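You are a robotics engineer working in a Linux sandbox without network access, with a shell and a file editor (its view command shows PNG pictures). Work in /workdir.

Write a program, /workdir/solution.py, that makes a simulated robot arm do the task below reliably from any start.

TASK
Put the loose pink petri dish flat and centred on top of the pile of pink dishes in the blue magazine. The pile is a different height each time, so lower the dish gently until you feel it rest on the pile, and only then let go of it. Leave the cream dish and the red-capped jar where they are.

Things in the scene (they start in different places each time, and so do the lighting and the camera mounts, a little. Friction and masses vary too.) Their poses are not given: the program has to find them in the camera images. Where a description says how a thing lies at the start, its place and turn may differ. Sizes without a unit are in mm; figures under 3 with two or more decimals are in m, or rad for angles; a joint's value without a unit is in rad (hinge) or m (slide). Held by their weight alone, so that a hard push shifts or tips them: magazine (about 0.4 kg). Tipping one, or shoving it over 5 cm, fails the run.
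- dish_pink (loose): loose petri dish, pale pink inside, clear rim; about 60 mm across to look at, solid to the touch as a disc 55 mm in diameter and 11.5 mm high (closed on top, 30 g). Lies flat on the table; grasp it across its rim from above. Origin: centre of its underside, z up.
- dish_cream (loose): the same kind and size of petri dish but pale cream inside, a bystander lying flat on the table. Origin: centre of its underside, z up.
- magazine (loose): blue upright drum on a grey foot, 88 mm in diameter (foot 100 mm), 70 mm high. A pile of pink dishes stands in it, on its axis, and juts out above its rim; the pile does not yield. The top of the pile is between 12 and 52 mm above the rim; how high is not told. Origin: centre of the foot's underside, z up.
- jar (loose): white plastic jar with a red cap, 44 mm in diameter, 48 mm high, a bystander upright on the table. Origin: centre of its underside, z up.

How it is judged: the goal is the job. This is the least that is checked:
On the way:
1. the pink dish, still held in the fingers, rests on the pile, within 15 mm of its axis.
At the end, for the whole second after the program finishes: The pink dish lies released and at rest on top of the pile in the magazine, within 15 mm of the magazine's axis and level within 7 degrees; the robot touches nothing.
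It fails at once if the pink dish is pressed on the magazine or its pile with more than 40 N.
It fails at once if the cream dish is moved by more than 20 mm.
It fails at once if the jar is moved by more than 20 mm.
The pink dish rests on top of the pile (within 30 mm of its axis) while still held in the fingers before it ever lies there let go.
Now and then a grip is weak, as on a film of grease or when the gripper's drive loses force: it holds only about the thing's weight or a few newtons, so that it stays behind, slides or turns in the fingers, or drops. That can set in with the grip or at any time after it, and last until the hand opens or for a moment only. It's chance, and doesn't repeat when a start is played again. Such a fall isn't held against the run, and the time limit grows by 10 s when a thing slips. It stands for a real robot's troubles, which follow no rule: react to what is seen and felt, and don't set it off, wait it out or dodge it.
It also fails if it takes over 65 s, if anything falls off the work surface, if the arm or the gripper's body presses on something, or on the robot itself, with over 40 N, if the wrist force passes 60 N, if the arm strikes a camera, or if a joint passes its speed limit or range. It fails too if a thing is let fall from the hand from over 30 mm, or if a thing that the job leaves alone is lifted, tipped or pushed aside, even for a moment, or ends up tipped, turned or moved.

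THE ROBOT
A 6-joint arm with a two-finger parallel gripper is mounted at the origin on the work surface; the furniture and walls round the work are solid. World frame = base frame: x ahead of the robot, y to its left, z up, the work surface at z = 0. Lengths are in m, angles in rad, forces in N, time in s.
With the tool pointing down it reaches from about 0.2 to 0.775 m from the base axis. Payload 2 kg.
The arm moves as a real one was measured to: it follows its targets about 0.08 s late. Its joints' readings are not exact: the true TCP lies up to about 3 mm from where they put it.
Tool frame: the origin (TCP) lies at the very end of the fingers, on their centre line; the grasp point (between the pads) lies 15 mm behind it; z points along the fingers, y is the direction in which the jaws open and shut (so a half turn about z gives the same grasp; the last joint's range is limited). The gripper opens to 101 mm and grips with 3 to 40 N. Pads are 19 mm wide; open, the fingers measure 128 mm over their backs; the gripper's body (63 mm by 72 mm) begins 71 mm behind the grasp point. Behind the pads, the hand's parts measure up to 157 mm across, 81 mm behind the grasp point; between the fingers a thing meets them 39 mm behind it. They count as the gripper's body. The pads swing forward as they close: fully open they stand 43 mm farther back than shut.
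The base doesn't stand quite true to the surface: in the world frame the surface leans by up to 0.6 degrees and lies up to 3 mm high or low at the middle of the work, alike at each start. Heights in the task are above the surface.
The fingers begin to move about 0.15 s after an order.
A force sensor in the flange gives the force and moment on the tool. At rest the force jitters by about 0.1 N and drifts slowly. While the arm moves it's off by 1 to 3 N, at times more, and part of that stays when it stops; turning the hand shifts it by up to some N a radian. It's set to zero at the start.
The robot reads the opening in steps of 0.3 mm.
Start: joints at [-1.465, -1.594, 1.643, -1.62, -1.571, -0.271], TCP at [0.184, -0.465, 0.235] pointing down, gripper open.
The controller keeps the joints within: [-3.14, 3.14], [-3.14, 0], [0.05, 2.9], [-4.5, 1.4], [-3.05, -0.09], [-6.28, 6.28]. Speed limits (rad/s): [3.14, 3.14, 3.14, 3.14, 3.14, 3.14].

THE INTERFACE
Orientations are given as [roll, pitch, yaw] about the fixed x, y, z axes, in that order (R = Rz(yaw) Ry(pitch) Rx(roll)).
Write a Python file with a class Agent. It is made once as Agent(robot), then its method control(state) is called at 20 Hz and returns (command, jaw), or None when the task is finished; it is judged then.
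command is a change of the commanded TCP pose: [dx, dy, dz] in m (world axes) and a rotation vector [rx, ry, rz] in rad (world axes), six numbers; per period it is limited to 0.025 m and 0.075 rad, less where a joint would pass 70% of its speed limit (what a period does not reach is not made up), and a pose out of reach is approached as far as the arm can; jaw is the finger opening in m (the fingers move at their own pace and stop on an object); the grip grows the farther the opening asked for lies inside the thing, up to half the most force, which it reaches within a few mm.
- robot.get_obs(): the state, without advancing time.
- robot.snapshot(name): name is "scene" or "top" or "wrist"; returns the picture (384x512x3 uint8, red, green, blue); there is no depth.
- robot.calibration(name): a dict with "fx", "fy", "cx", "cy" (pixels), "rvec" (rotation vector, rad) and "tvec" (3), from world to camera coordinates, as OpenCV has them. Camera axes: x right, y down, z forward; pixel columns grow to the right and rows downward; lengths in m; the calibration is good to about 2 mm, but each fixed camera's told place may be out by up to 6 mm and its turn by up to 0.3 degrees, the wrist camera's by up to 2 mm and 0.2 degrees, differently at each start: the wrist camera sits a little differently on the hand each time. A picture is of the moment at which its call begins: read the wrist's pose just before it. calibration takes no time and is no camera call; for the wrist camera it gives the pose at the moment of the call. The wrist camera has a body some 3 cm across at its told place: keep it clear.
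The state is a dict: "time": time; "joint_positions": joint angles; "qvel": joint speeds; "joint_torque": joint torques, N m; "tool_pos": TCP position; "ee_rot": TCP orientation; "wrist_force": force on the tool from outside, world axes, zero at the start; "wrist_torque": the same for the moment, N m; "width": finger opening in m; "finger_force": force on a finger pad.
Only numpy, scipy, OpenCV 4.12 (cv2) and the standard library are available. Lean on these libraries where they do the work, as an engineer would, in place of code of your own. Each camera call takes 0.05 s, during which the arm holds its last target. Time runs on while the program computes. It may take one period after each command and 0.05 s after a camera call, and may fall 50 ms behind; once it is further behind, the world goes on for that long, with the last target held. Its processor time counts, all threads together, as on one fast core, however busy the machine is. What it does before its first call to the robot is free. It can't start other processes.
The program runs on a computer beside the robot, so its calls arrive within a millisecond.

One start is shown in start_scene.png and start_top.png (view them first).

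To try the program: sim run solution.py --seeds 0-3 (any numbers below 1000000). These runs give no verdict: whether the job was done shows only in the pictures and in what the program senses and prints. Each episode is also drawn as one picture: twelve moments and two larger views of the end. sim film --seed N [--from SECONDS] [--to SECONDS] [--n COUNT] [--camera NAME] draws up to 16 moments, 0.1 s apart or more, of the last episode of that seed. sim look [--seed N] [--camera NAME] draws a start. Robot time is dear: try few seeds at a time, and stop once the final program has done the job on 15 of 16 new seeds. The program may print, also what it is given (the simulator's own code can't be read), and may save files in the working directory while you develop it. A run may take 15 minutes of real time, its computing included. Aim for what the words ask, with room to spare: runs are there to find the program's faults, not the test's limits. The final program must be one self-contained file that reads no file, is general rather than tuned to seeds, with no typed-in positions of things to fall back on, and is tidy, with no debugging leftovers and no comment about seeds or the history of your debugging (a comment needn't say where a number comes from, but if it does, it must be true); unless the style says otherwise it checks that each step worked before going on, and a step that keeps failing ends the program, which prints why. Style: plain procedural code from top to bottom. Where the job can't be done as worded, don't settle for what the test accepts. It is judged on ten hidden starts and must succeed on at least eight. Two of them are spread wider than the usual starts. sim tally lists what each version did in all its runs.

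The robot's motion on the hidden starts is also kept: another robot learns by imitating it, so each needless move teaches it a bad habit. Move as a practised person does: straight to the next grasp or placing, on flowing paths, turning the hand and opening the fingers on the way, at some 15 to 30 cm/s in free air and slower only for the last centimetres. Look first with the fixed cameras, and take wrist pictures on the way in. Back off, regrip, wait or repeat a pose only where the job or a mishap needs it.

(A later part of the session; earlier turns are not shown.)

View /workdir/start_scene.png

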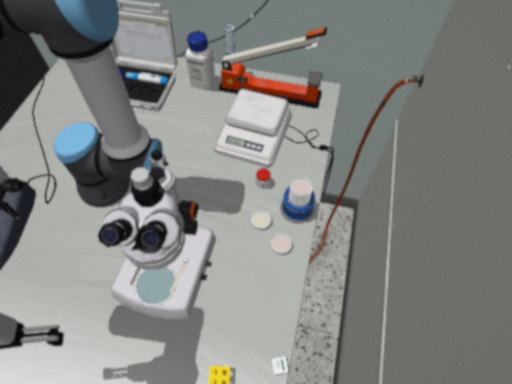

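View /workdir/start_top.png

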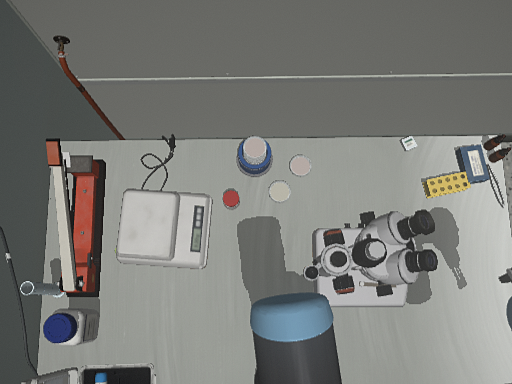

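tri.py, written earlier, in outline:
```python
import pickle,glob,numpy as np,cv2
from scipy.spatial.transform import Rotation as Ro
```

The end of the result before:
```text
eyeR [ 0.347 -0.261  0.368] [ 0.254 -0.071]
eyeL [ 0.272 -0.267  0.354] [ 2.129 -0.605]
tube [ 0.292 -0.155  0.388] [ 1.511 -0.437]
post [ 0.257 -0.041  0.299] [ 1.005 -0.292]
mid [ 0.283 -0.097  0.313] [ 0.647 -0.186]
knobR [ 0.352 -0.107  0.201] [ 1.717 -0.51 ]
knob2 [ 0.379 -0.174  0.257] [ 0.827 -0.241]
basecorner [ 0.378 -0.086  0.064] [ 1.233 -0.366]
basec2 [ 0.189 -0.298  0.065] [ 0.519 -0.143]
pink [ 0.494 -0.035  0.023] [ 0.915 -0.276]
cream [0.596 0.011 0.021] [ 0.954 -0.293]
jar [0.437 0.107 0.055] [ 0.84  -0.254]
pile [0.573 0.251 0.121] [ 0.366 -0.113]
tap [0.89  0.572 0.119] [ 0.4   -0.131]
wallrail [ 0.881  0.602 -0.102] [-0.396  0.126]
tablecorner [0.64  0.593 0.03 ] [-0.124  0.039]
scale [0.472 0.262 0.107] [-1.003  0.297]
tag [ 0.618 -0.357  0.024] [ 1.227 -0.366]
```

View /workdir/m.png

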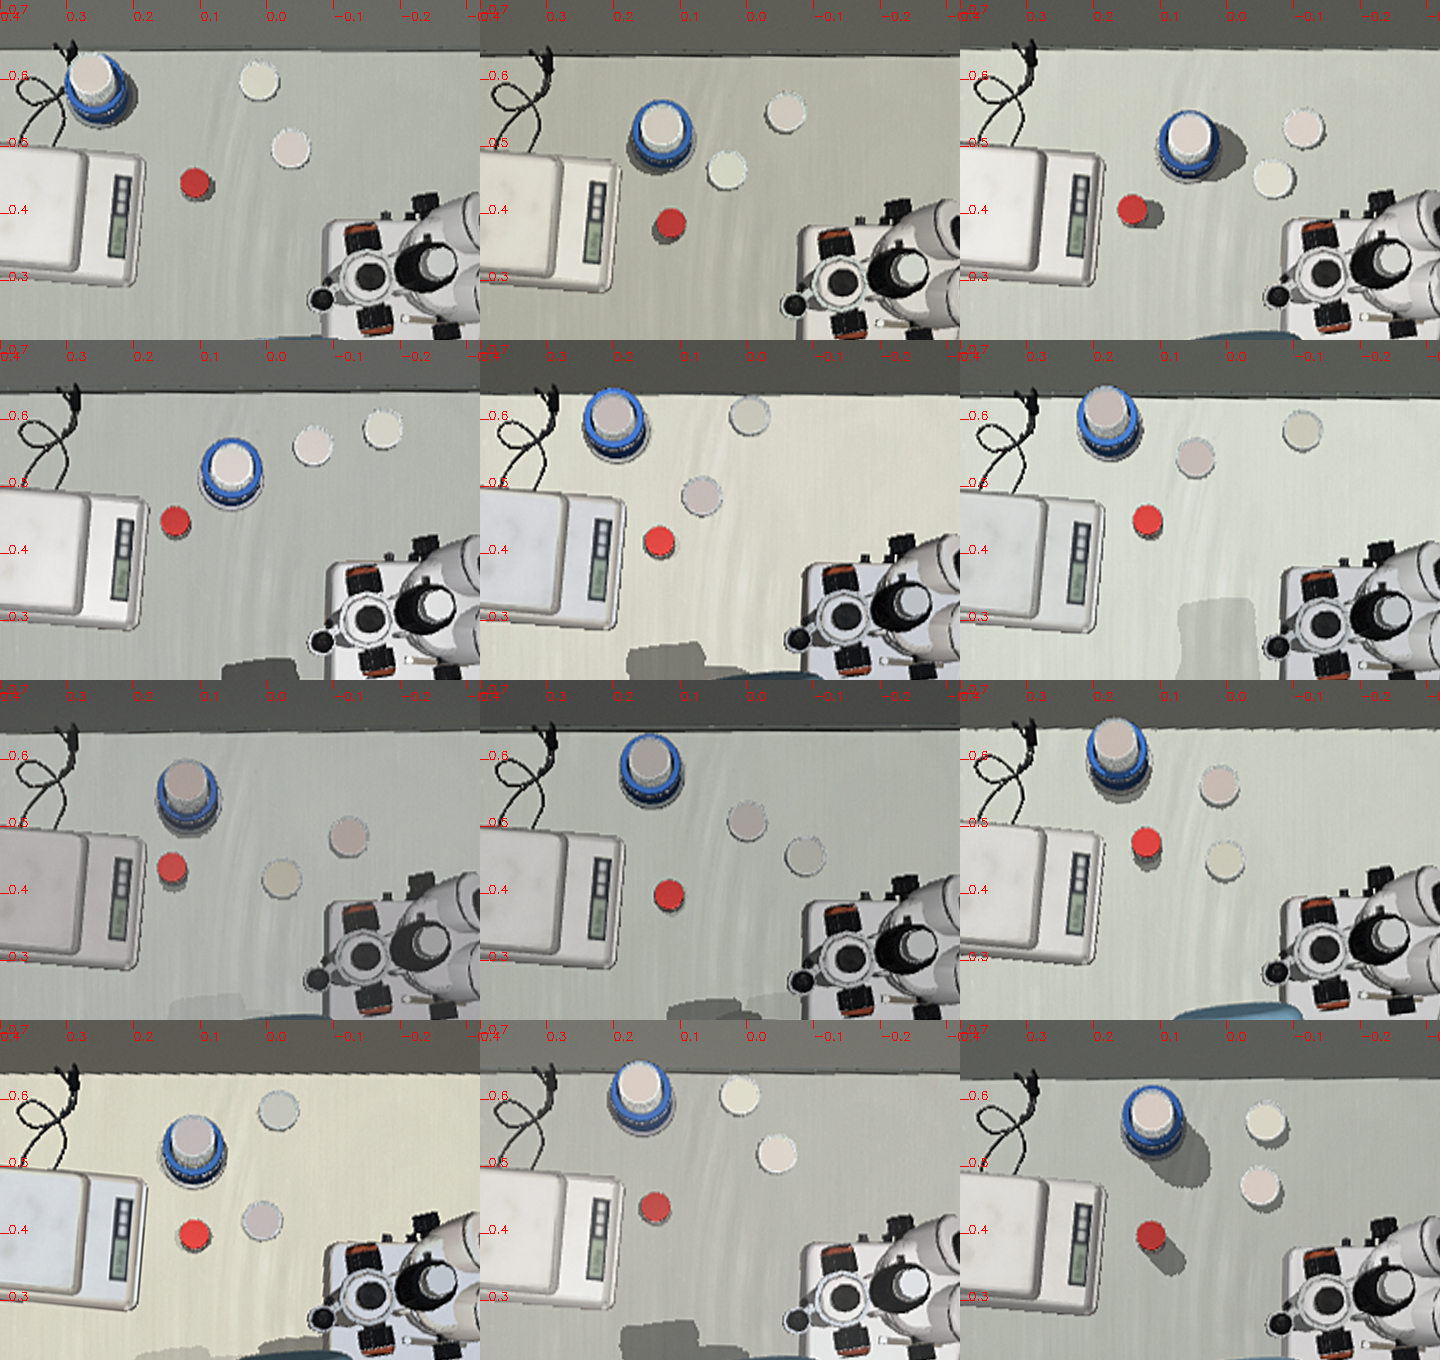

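```bash
cd /workdir; cat > survey.py <<'E'
import numpy as np, pickle
from scipy.spatial.transform import Rotation as Ro
def ori(yaw,lean=0): return Ro.from_euler('xyz',[np.pi,-lean,yaw])
class Agent:
    def __init__(s,r):
        s.r=r; s.st=r.get_obs(); s.p=s.st['tool_pos'].copy(); s.R=Ro.from_euler('xyz',s.st['ee_rot']); s.j=.101; s.g=s.run(); s.pics=[]; s.log=[]
    def control(s,st):
        s.st=st; s.log.append((st,s.p.copy(),s.j)); return next(s.g,None)
    def step(s,p,R):
        c=np.r_[p-s.p,(R*s.R.inv()).as_rotvec()]; s.p=np.array(p,float); s.R=R; yield c,s.j
    def wait(s,n):
        for i in range(n): yield from s.step(s.p,s.R)
    def move(s,p,R,v=.2):
        p0,R0=s.p,s.R; w=(R*R0.inv()).as_rotvec(); p=np.array(p)
        n=int(max(np.linalg.norm(p-p0)/v,np.linalg.norm(w)/.8,.4)/.05)
        for i in range(1,n+1):
            u=i/n;u=u*u*(3-2*u); yield from s.step(p0+(p-p0)*u,Ro.from_rotvec(w*u)*R0)
    def pic(s):
        yield from s.wait(4)
        s.pics.append({'st':s.r.get_obs(),**{n:(s.r.calibration(n),s.r.snapshot(n)) for n in('wrist','scene','top')}})
    def run(s):
        yield from s.move([.25,-.46,.33],ori(-1.6,-.35)); yield from s.pic()
        yield from s.move([.47,-.38,.30],ori(-.8,-.35)); yield from s.pic()
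        yield from s.move([.51,-.15,.28],ori(0,-.4)); yield from s.pic()
        yield from s.move([.45,.03,.28],ori(.8,-.4)); yield from s.pic()
        yield from s.move([.53,-.05,.22],ori(-2.2,.35)); yield from s.pic()
        yield from s.move([.52,.06,.17],ori(-2.2,.35)); yield from s.pic()
        yield from s.move([.58,.19,.17],ori(-1.6,0)); yield from s.pic()
        for w,z in((.08,-.008),(.07,-.004),(.055,.002),(.04,.008),(0,.012)):
            yield from s.move([.58,.19,z+.005],s.R); s.j=w; yield from s.wait(14); yield from s.pic()
            f0=s.st['wrist_force'][2]
            while s.st['wrist_force'][2]-f0<4 and s.p[2]>-.04: yield from s.step(s.p-[0,0,.0005],s.R)
            yield from s.wait(4)
            print(w,s.st['width'],[(round(l[0]['tool_pos'][2]*1e3,2),round(l[0]['wrist_force'][2]-f0,1)) for l in s.log[-9:]].__repr__().replace('np.float64',''))
            pickle.dump((s.pics,s.log),open('/workdir/data/survey.pkl','wb'))
        yield from s.move([.58,.19,.05],s.R)
E
sim run survey.py --seeds 2; python3 -c "
import pickle,cv2,numpy as np
P,L=pickle.load(open('data/survey.pkl','rb'))
ims=[p['wrist'][1][:,:,::-1] for p in P]
cv2.imwrite('m.png',np.vstack([np.hstack(ims[i:i+3]) for i in (0,3,6,9)]))"
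```

View /workdir/m.png

```text
seed 2: ran (30.4 s)
  peaks (forces smoothed over 0.04 s; joint_speed as a share of its limit): {'wrist_N': 18.61, 'joint_speed': 0.5}
  printed:
    0.08 0.080088 [((-17.75), (0.1)), ((-18.25), (0.1)), ((-18.75), (0.1)), ((-19.25), (0.3)), ((-19.67), (7.8)), ((-19.78), (13.8)), ((-19.79), (13.8)), ((-19.79), (13.0)), ((-19.78), (13.3))]
    0.07 0.070148 [((-12.25), (0.9)), ((-12.75), (0.6)), ((-13.25), (0.4)), ((-13.75), (0.2)), ((-14.15), (8.7)), ((-14.26), (14.4)), ((-14.25), (14.2)), ((-14.25), (13.6)), ((-14.25), (13.7))]
    0.055 0.055096000000000006 [((-6.25), (0.9)), ((-6.75), (0.9)), ((-7.25), (1.1)), ((-7.76), (1.2)), ((-8.13), (10.4)), ((-8.22), (15.7)), ((-8.21), (15.6)), ((-8.21), (15.3)), ((-8.21), (14.8))]
    0.04 0.040044 [((-2.25), (1.0)), ((-2.75), (0.9)), ((-3.26), (0.3)), ((-3.75), (0.9)), ((-3.98), (12.2)), ((-4.05), (17.5)), ((-4.06), (17.3)), ((-4.04), (16.8)), ((-4.05), (16.5))]
    0 0.0 [((2.75), (0.6)), ((2.25), (0.9)), ((1.75), (0.5)), ((1.25), (0.4)), ((0.97), (11.4)), ((0.89), (16.9)), ((0.9), (16.6)), ((0.9), (15.9)), ((0.91), (15.9))]
seed 2 drawn, picture: /workdir/pics/film_13_2.png
1 run
```

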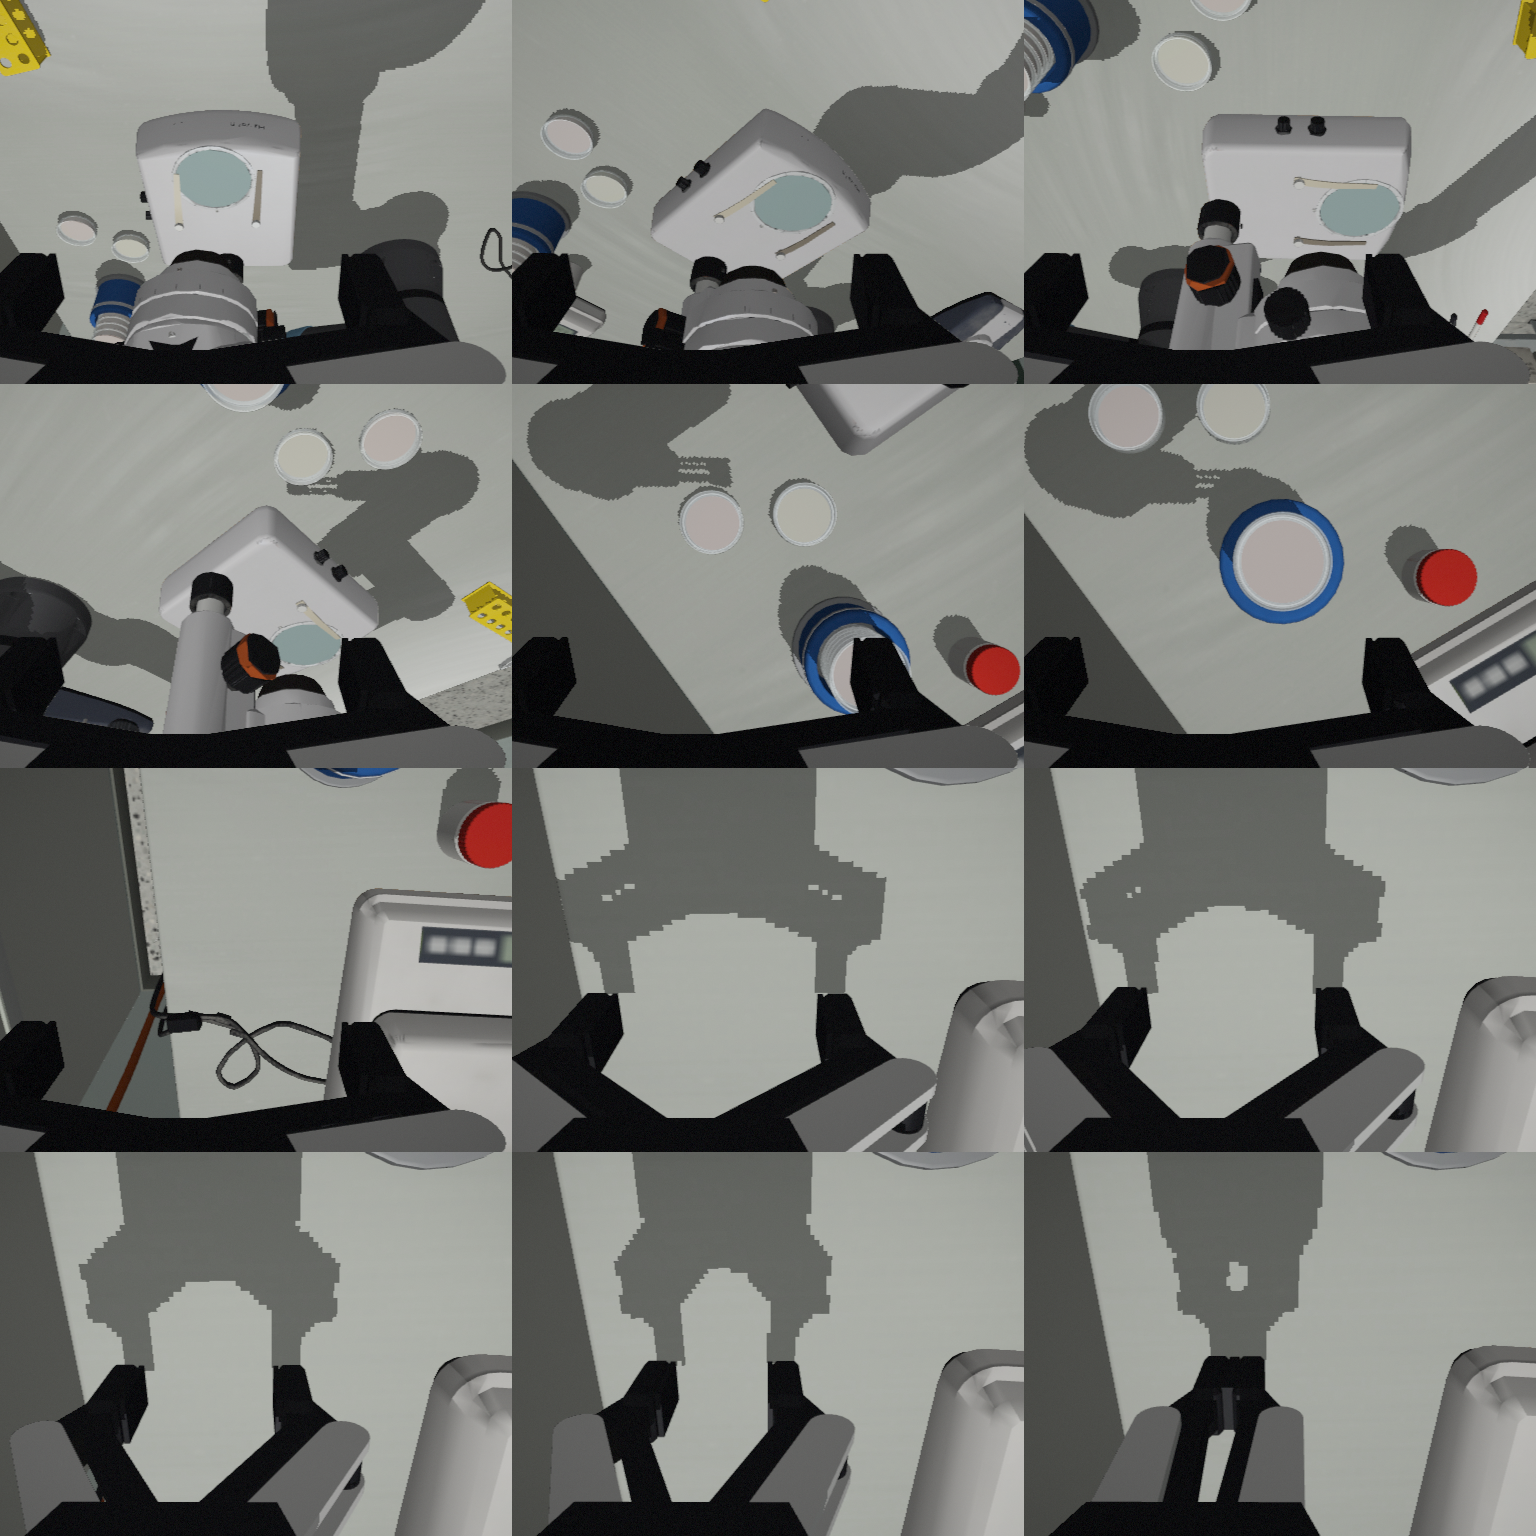

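```bash
cd /workdir; cat > clear.py <<'E'
import pickle,glob,numpy as np,cv2
from scipy.spatial.transform import Rotation as Ro
from scipy.spatial.distance import cdist
np.set_printoptions(precision=3,suppress=True,linewidth=200)
RODS=[((.292,-.155,.365),(.292,-.155,.365),.025),
((.292,-.155,.33),(.292,-.155,.30),.036),
((.297,-.19,.27),(.297,-.19,.19),.066),
((.335,-.215,.315),(.268,-.222,.315),.045),
((.338,-.225,.325),(.347,-.262,.355),.028),
((.268,-.23,.325),(.272,-.268,.355),.028),
((.283,-.097,.285),(.283,-.097,.12),.038),
((.257,-.042,.285),(.262,-.06,.22),.02),
((.345,-.107,.185),(.23,-.115,.185),.03),
((.375,-.174,.245),(.22,-.19,.245),.02),
]
def balls(rods,n=5): return np.vstack([np.c_[np.linspace(a,b,n),np.full(n,r)] for a,b,r in rods])
MS=balls(RODS)
def arm(tcp,R):
    a=R[:,2];w=tcp-.3326*a;q=np.arctan2(w[1],w[0])-np.arcsin(.1333/np.hypot(*w[:2]))
    n=np.array([-np.sin(q),np.cos(q),0]);e=np.cross(a,n);e/=np.linalg.norm(e)
    w1=w-.0997*e;f=w1-.1333*n;s=np.array([0,0,.1625]);d=np.linalg.norm(f-s);u=(f-s)/d
    al=(.425**2-.3922**2+d*d)/2/d;el=s+al*u+np.sqrt(max(.425**2-al*al,0))*np.cross(u,n)
    return balls([(el+.007*n,f+.007*n,.042),(f-.025*n,w1,.047),(w1-.025*e,w,.047),(w-.025*a,w+.2*a,.047)],12)
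def ori(yaw,lean=0): return Ro.from_euler('xyz',[np.pi,-lean,yaw]).as_matrix()
def gap(A,B): return (cdist(A[:,:3],B[:,:3])-A[:,3:]-B[:,3]).min()
def draw(c,im,B,col,k=2):
    R=Ro.from_rotvec(c['rvec']).as_matrix()
    for b in B:
        p=R@b[:3]+c['tvec']
        if p[2]>.05: cv2.circle(im,(int(k*(c['fx']*p[0]/p[2]+c['cx'])),int(k*(c['fy']*p[1]/p[2]+c['cy']))),int(k*c['fx']*b[3]/p[2]),col,1)
if __name__=='__main__':
    P,L=pickle.load(open('data/survey.pkl','rb'))
    ims=[]
    for i,n in((0,'scene'),(0,'top'),(4,'scene'),(2,'wrist')):
        c,im=P[i][n];im=cv2.resize(im[:,:,::-1],None,fx=2,fy=2);draw(c,im,MS,(0,0,255))
        st=P[i]['st']
        if n!='wrist':draw(c,im,arm(st['tool_pos'],Ro.from_euler('xyz',st['ee_rot']).as_matrix()),(0,255,0))
        ims.append(im)
    cv2.imwrite('m.png',np.vstack([np.hstack(ims[:2]),np.hstack(ims[2:])]))
    for xy in[(.485,-.125),(.527,-.115),(.42,.01),(.47,-.05),(.5,-.035),(.55,-.06),(.485,.07),(.55,.04),(.45,-.08),(.58,-.17),(.5,-.18),(.42,-.02)]:
        o=[]
        for lean in(0,10,15,20,25,30,35,40):
            g=[(gap(arm(np.r_[xy,-.004],ori(np.radians(y),np.radians(lean))),MS),y) for y in range(-220,-40,10)]
            o.append('%d:%4d(%d)'%(lean,max(g)[0]*1e3,max(g)[1]))
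        print(xy,*o)
E
python3 clear.py
```

View /workdir/m.png

```text
(0.485, -0.125) 0: -77(-210) 10: -37(-180) 15:  -6(-180) 20:  12(-140) 25:  27(-140) 30:  43(-130) 35:  55(-130) 40:  67(-130)
(0.527, -0.115) 0: -57(-50) 10:   4(-160) 15:  21(-160) 20:  34(-140) 25:  48(-140) 30:  61(-130) 35:  73(-120) 40:  84(-120)
(0.42, 0.01) 0: -41(-210) 10:  -7(-150) 15:  19(-150) 20:  48(-160) 25:  68(-150) 30:  82(-140) 35:  97(-130) 40: 109(-130)
(0.47, -0.05) 0: -57(-50) 10:  -2(-140) 15:  22(-130) 20:  46(-130) 25:  61(-130) 30:  75(-130) 35:  87(-140) 40:  97(-140)
(0.5, -0.035) 0: -24(-50) 10:  25(-130) 15:  49(-130) 20:  65(-130) 25:  81(-130) 30:  93(-130) 35: 103(-130) 40: 111(-130)
(0.55, -0.06) 0: -12(-50) 10:  35(-140) 15:  53(-130) 20:  67(-130) 25:  82(-120) 30:  94(-120) 35: 104(-120) 40: 111(-120)
(0.485, 0.07) 0:  10(-50) 10:  72(-150) 15:  91(-140) 20: 109(-130) 25: 123(-130) 30: 133(-130) 35: 141(-130) 40: 147(-120)
(0.55, 0.04) 0:  52(-50) 10:  88(-130) 15: 103(-130) 20: 115(-130) 25: 126(-130) 30: 134(-120) 35: 141(-120) 40: 144(-120)
(0.45, -0.08) 0: -74(-50) 10: -29(-140) 15:  -9(-130) 20:  13(-140) 25:  38(-140) 30:  52(-140) 35:  65(-140) 40:  77(-140)
(0.58, -0.17) 0: -15(-210) 10:  20(-180) 15:  28(-180) 20:  35(-150) 25:  43(-130) 30:  51(-130) 35:  59(-130) 40:  69(-120)
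(0.5, -0.18) 0: -69(-210) 10: -26(-170) 15:  -4(-180) 20:  10(-170) 25:  20(-180) 30:  25(-160) 35:  34(-150) 40:  44(-130)
(0.42, -0.02) 0: -50(-140) 10: -24(-130) 15:   2(-140) 20:  33(-150) 25:  55(-150) 30:  69(-150) 35:  82(-140) 40:  93(-140)
```

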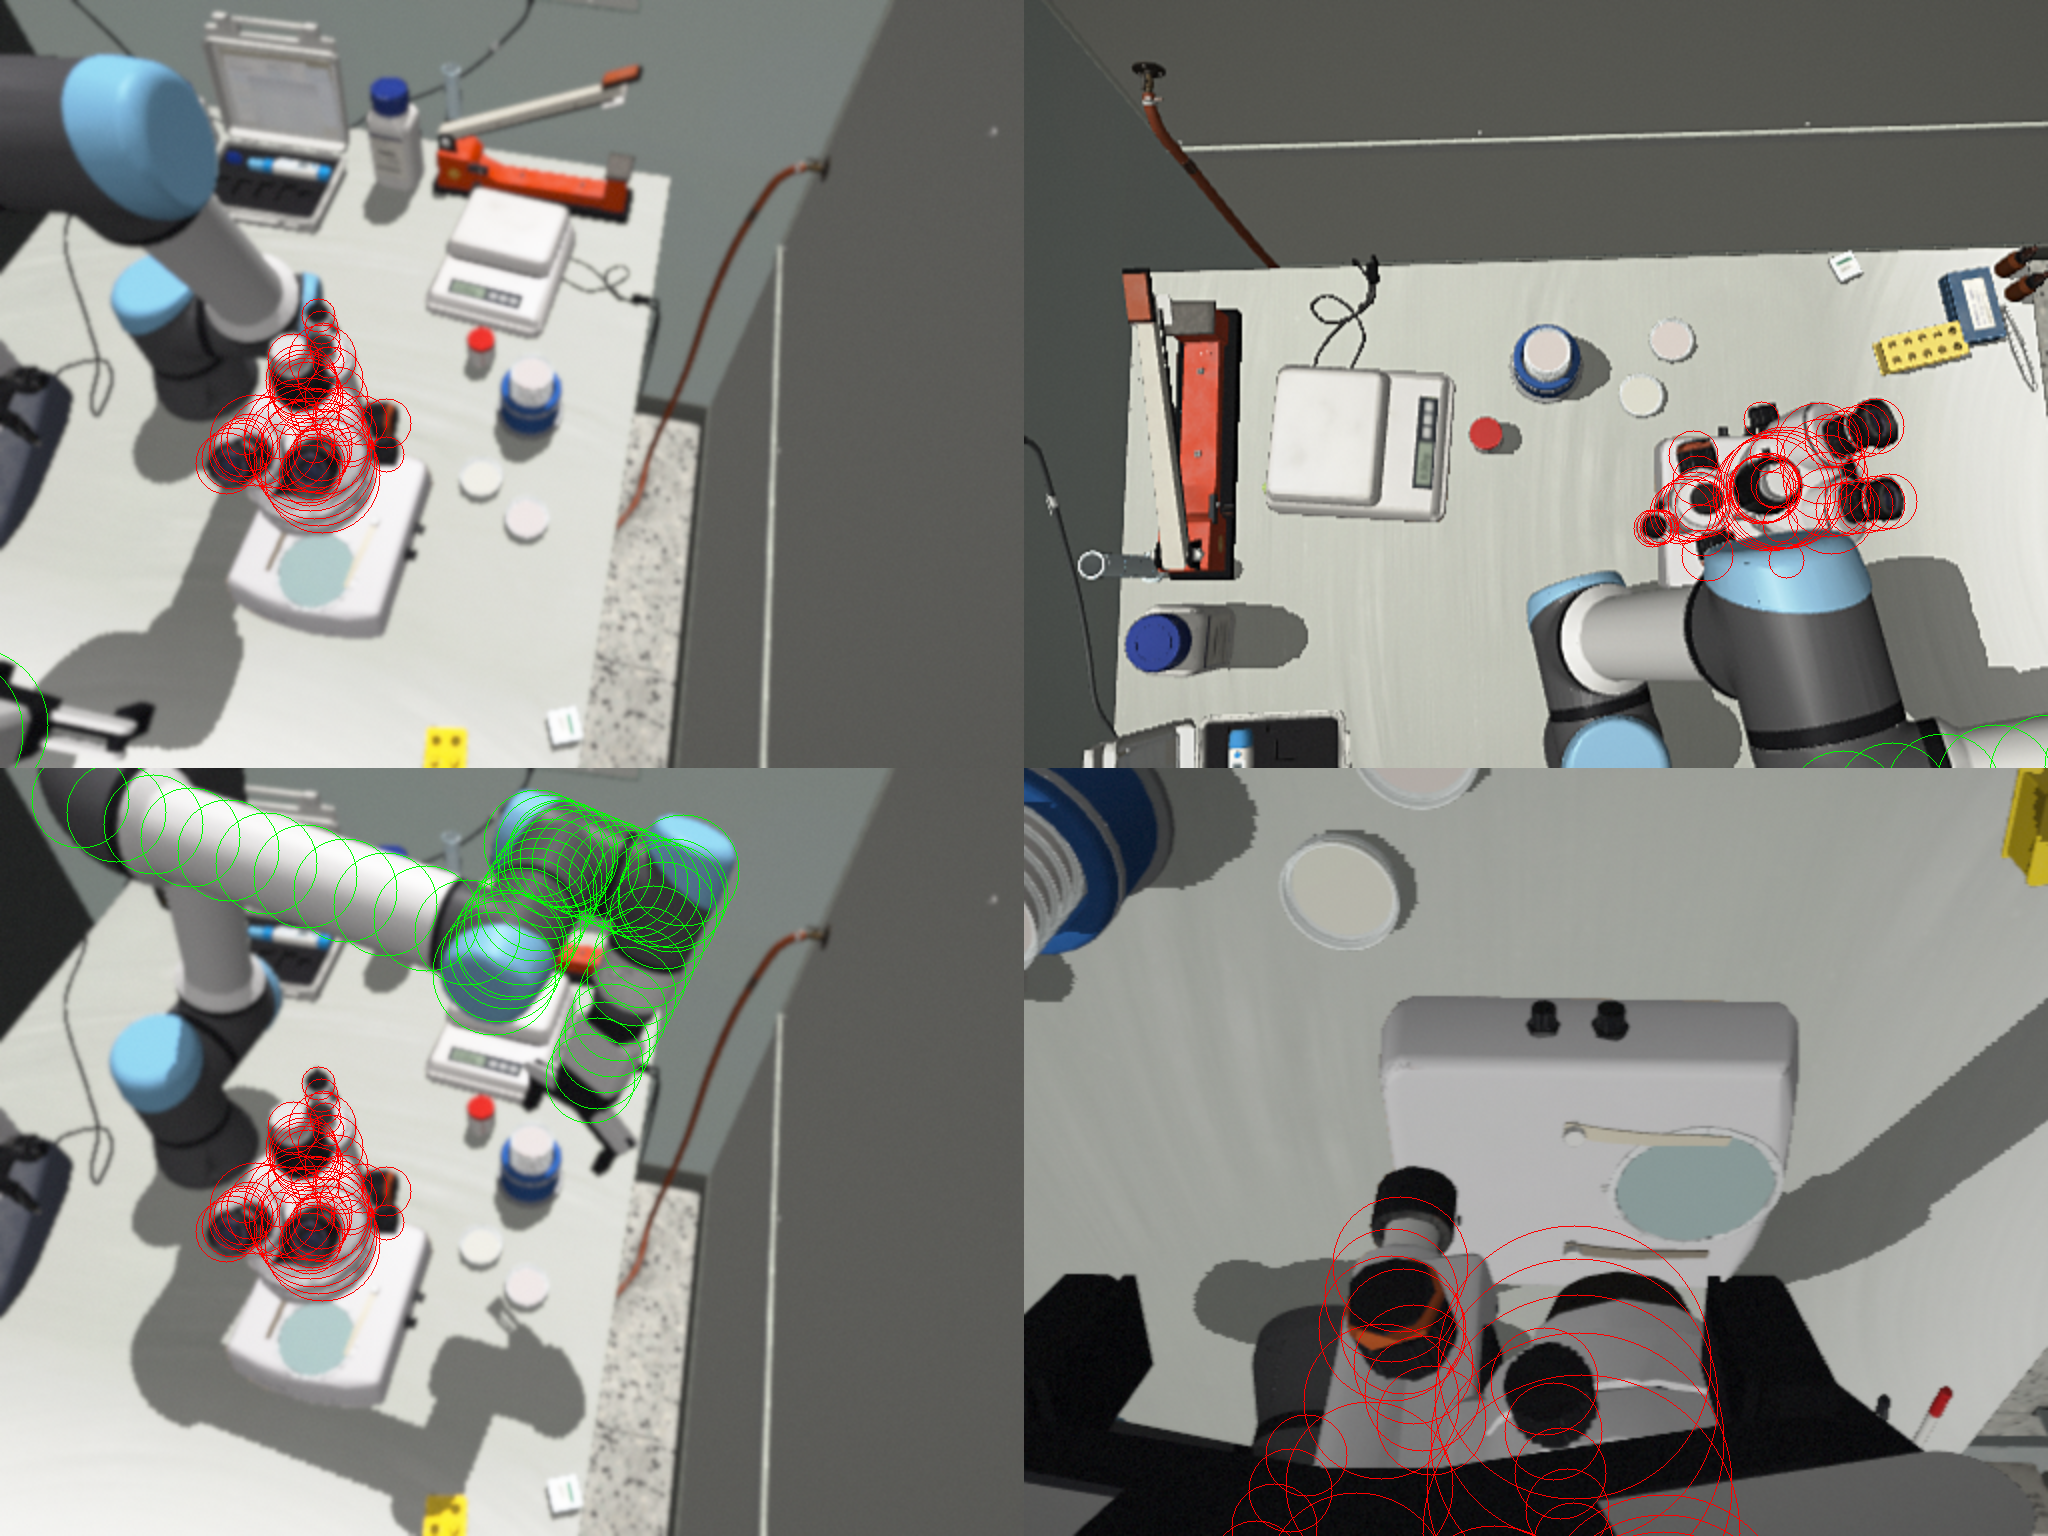

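```bash
cd /workdir; cat > v.py <<'E'
import pickle,glob,numpy as np,cv2
from scipy.spatial.transform import Rotation as Ro
from tri import P as PM,D
P,L=pickle.load(open('data/survey.pkl','rb'))
def ch(im):
    f=np.log(im.astype(np.float32)+5);return f[...,0]-f[...,1]
o=[]
for i,x,y in((1,57,135),(3,390,55),(4,200,138),(5,258,178),(2,50,60),(0,115,310)):
    r=60 if i in(5,) else 48
    c=P[i]['wrist'][1][y-r:y+r,x-r:x+r];c=cv2.resize(c,(320,320),interpolation=cv2.INTER_CUBIC)
    o.append(np.vstack([c[...,::-1],cv2.cvtColor(np.clip(100+1500*ch(c),0,255).astype('u1'),8)]))
cv2.imwrite('a.png',np.hstack(o))
out=[]
for n in('top','scene'):
  for d in D:
    M=PM(d[n][0]); s=.002
    G=np.array([[0,-s,.72],[-s,0,.4],[0,0,.0115],[0,0,1]])
    c=cv2.warpPerspective(d[n][1],M@G,(360,220),flags=cv2.WARP_INVERSE_MAP|cv2.INTER_CUBIC)
    k=ch(c);out.append(np.clip(70+1500*(k-np.median(k)),0,255).astype('u1'))
cv2.imwrite('b.png',np.vstack([np.hstack(out[i:i+4]) for i in range(0,24,4)]))
E
python3 v.py >/dev/null
```

View /workdir/a.png

View /workdir/b.png

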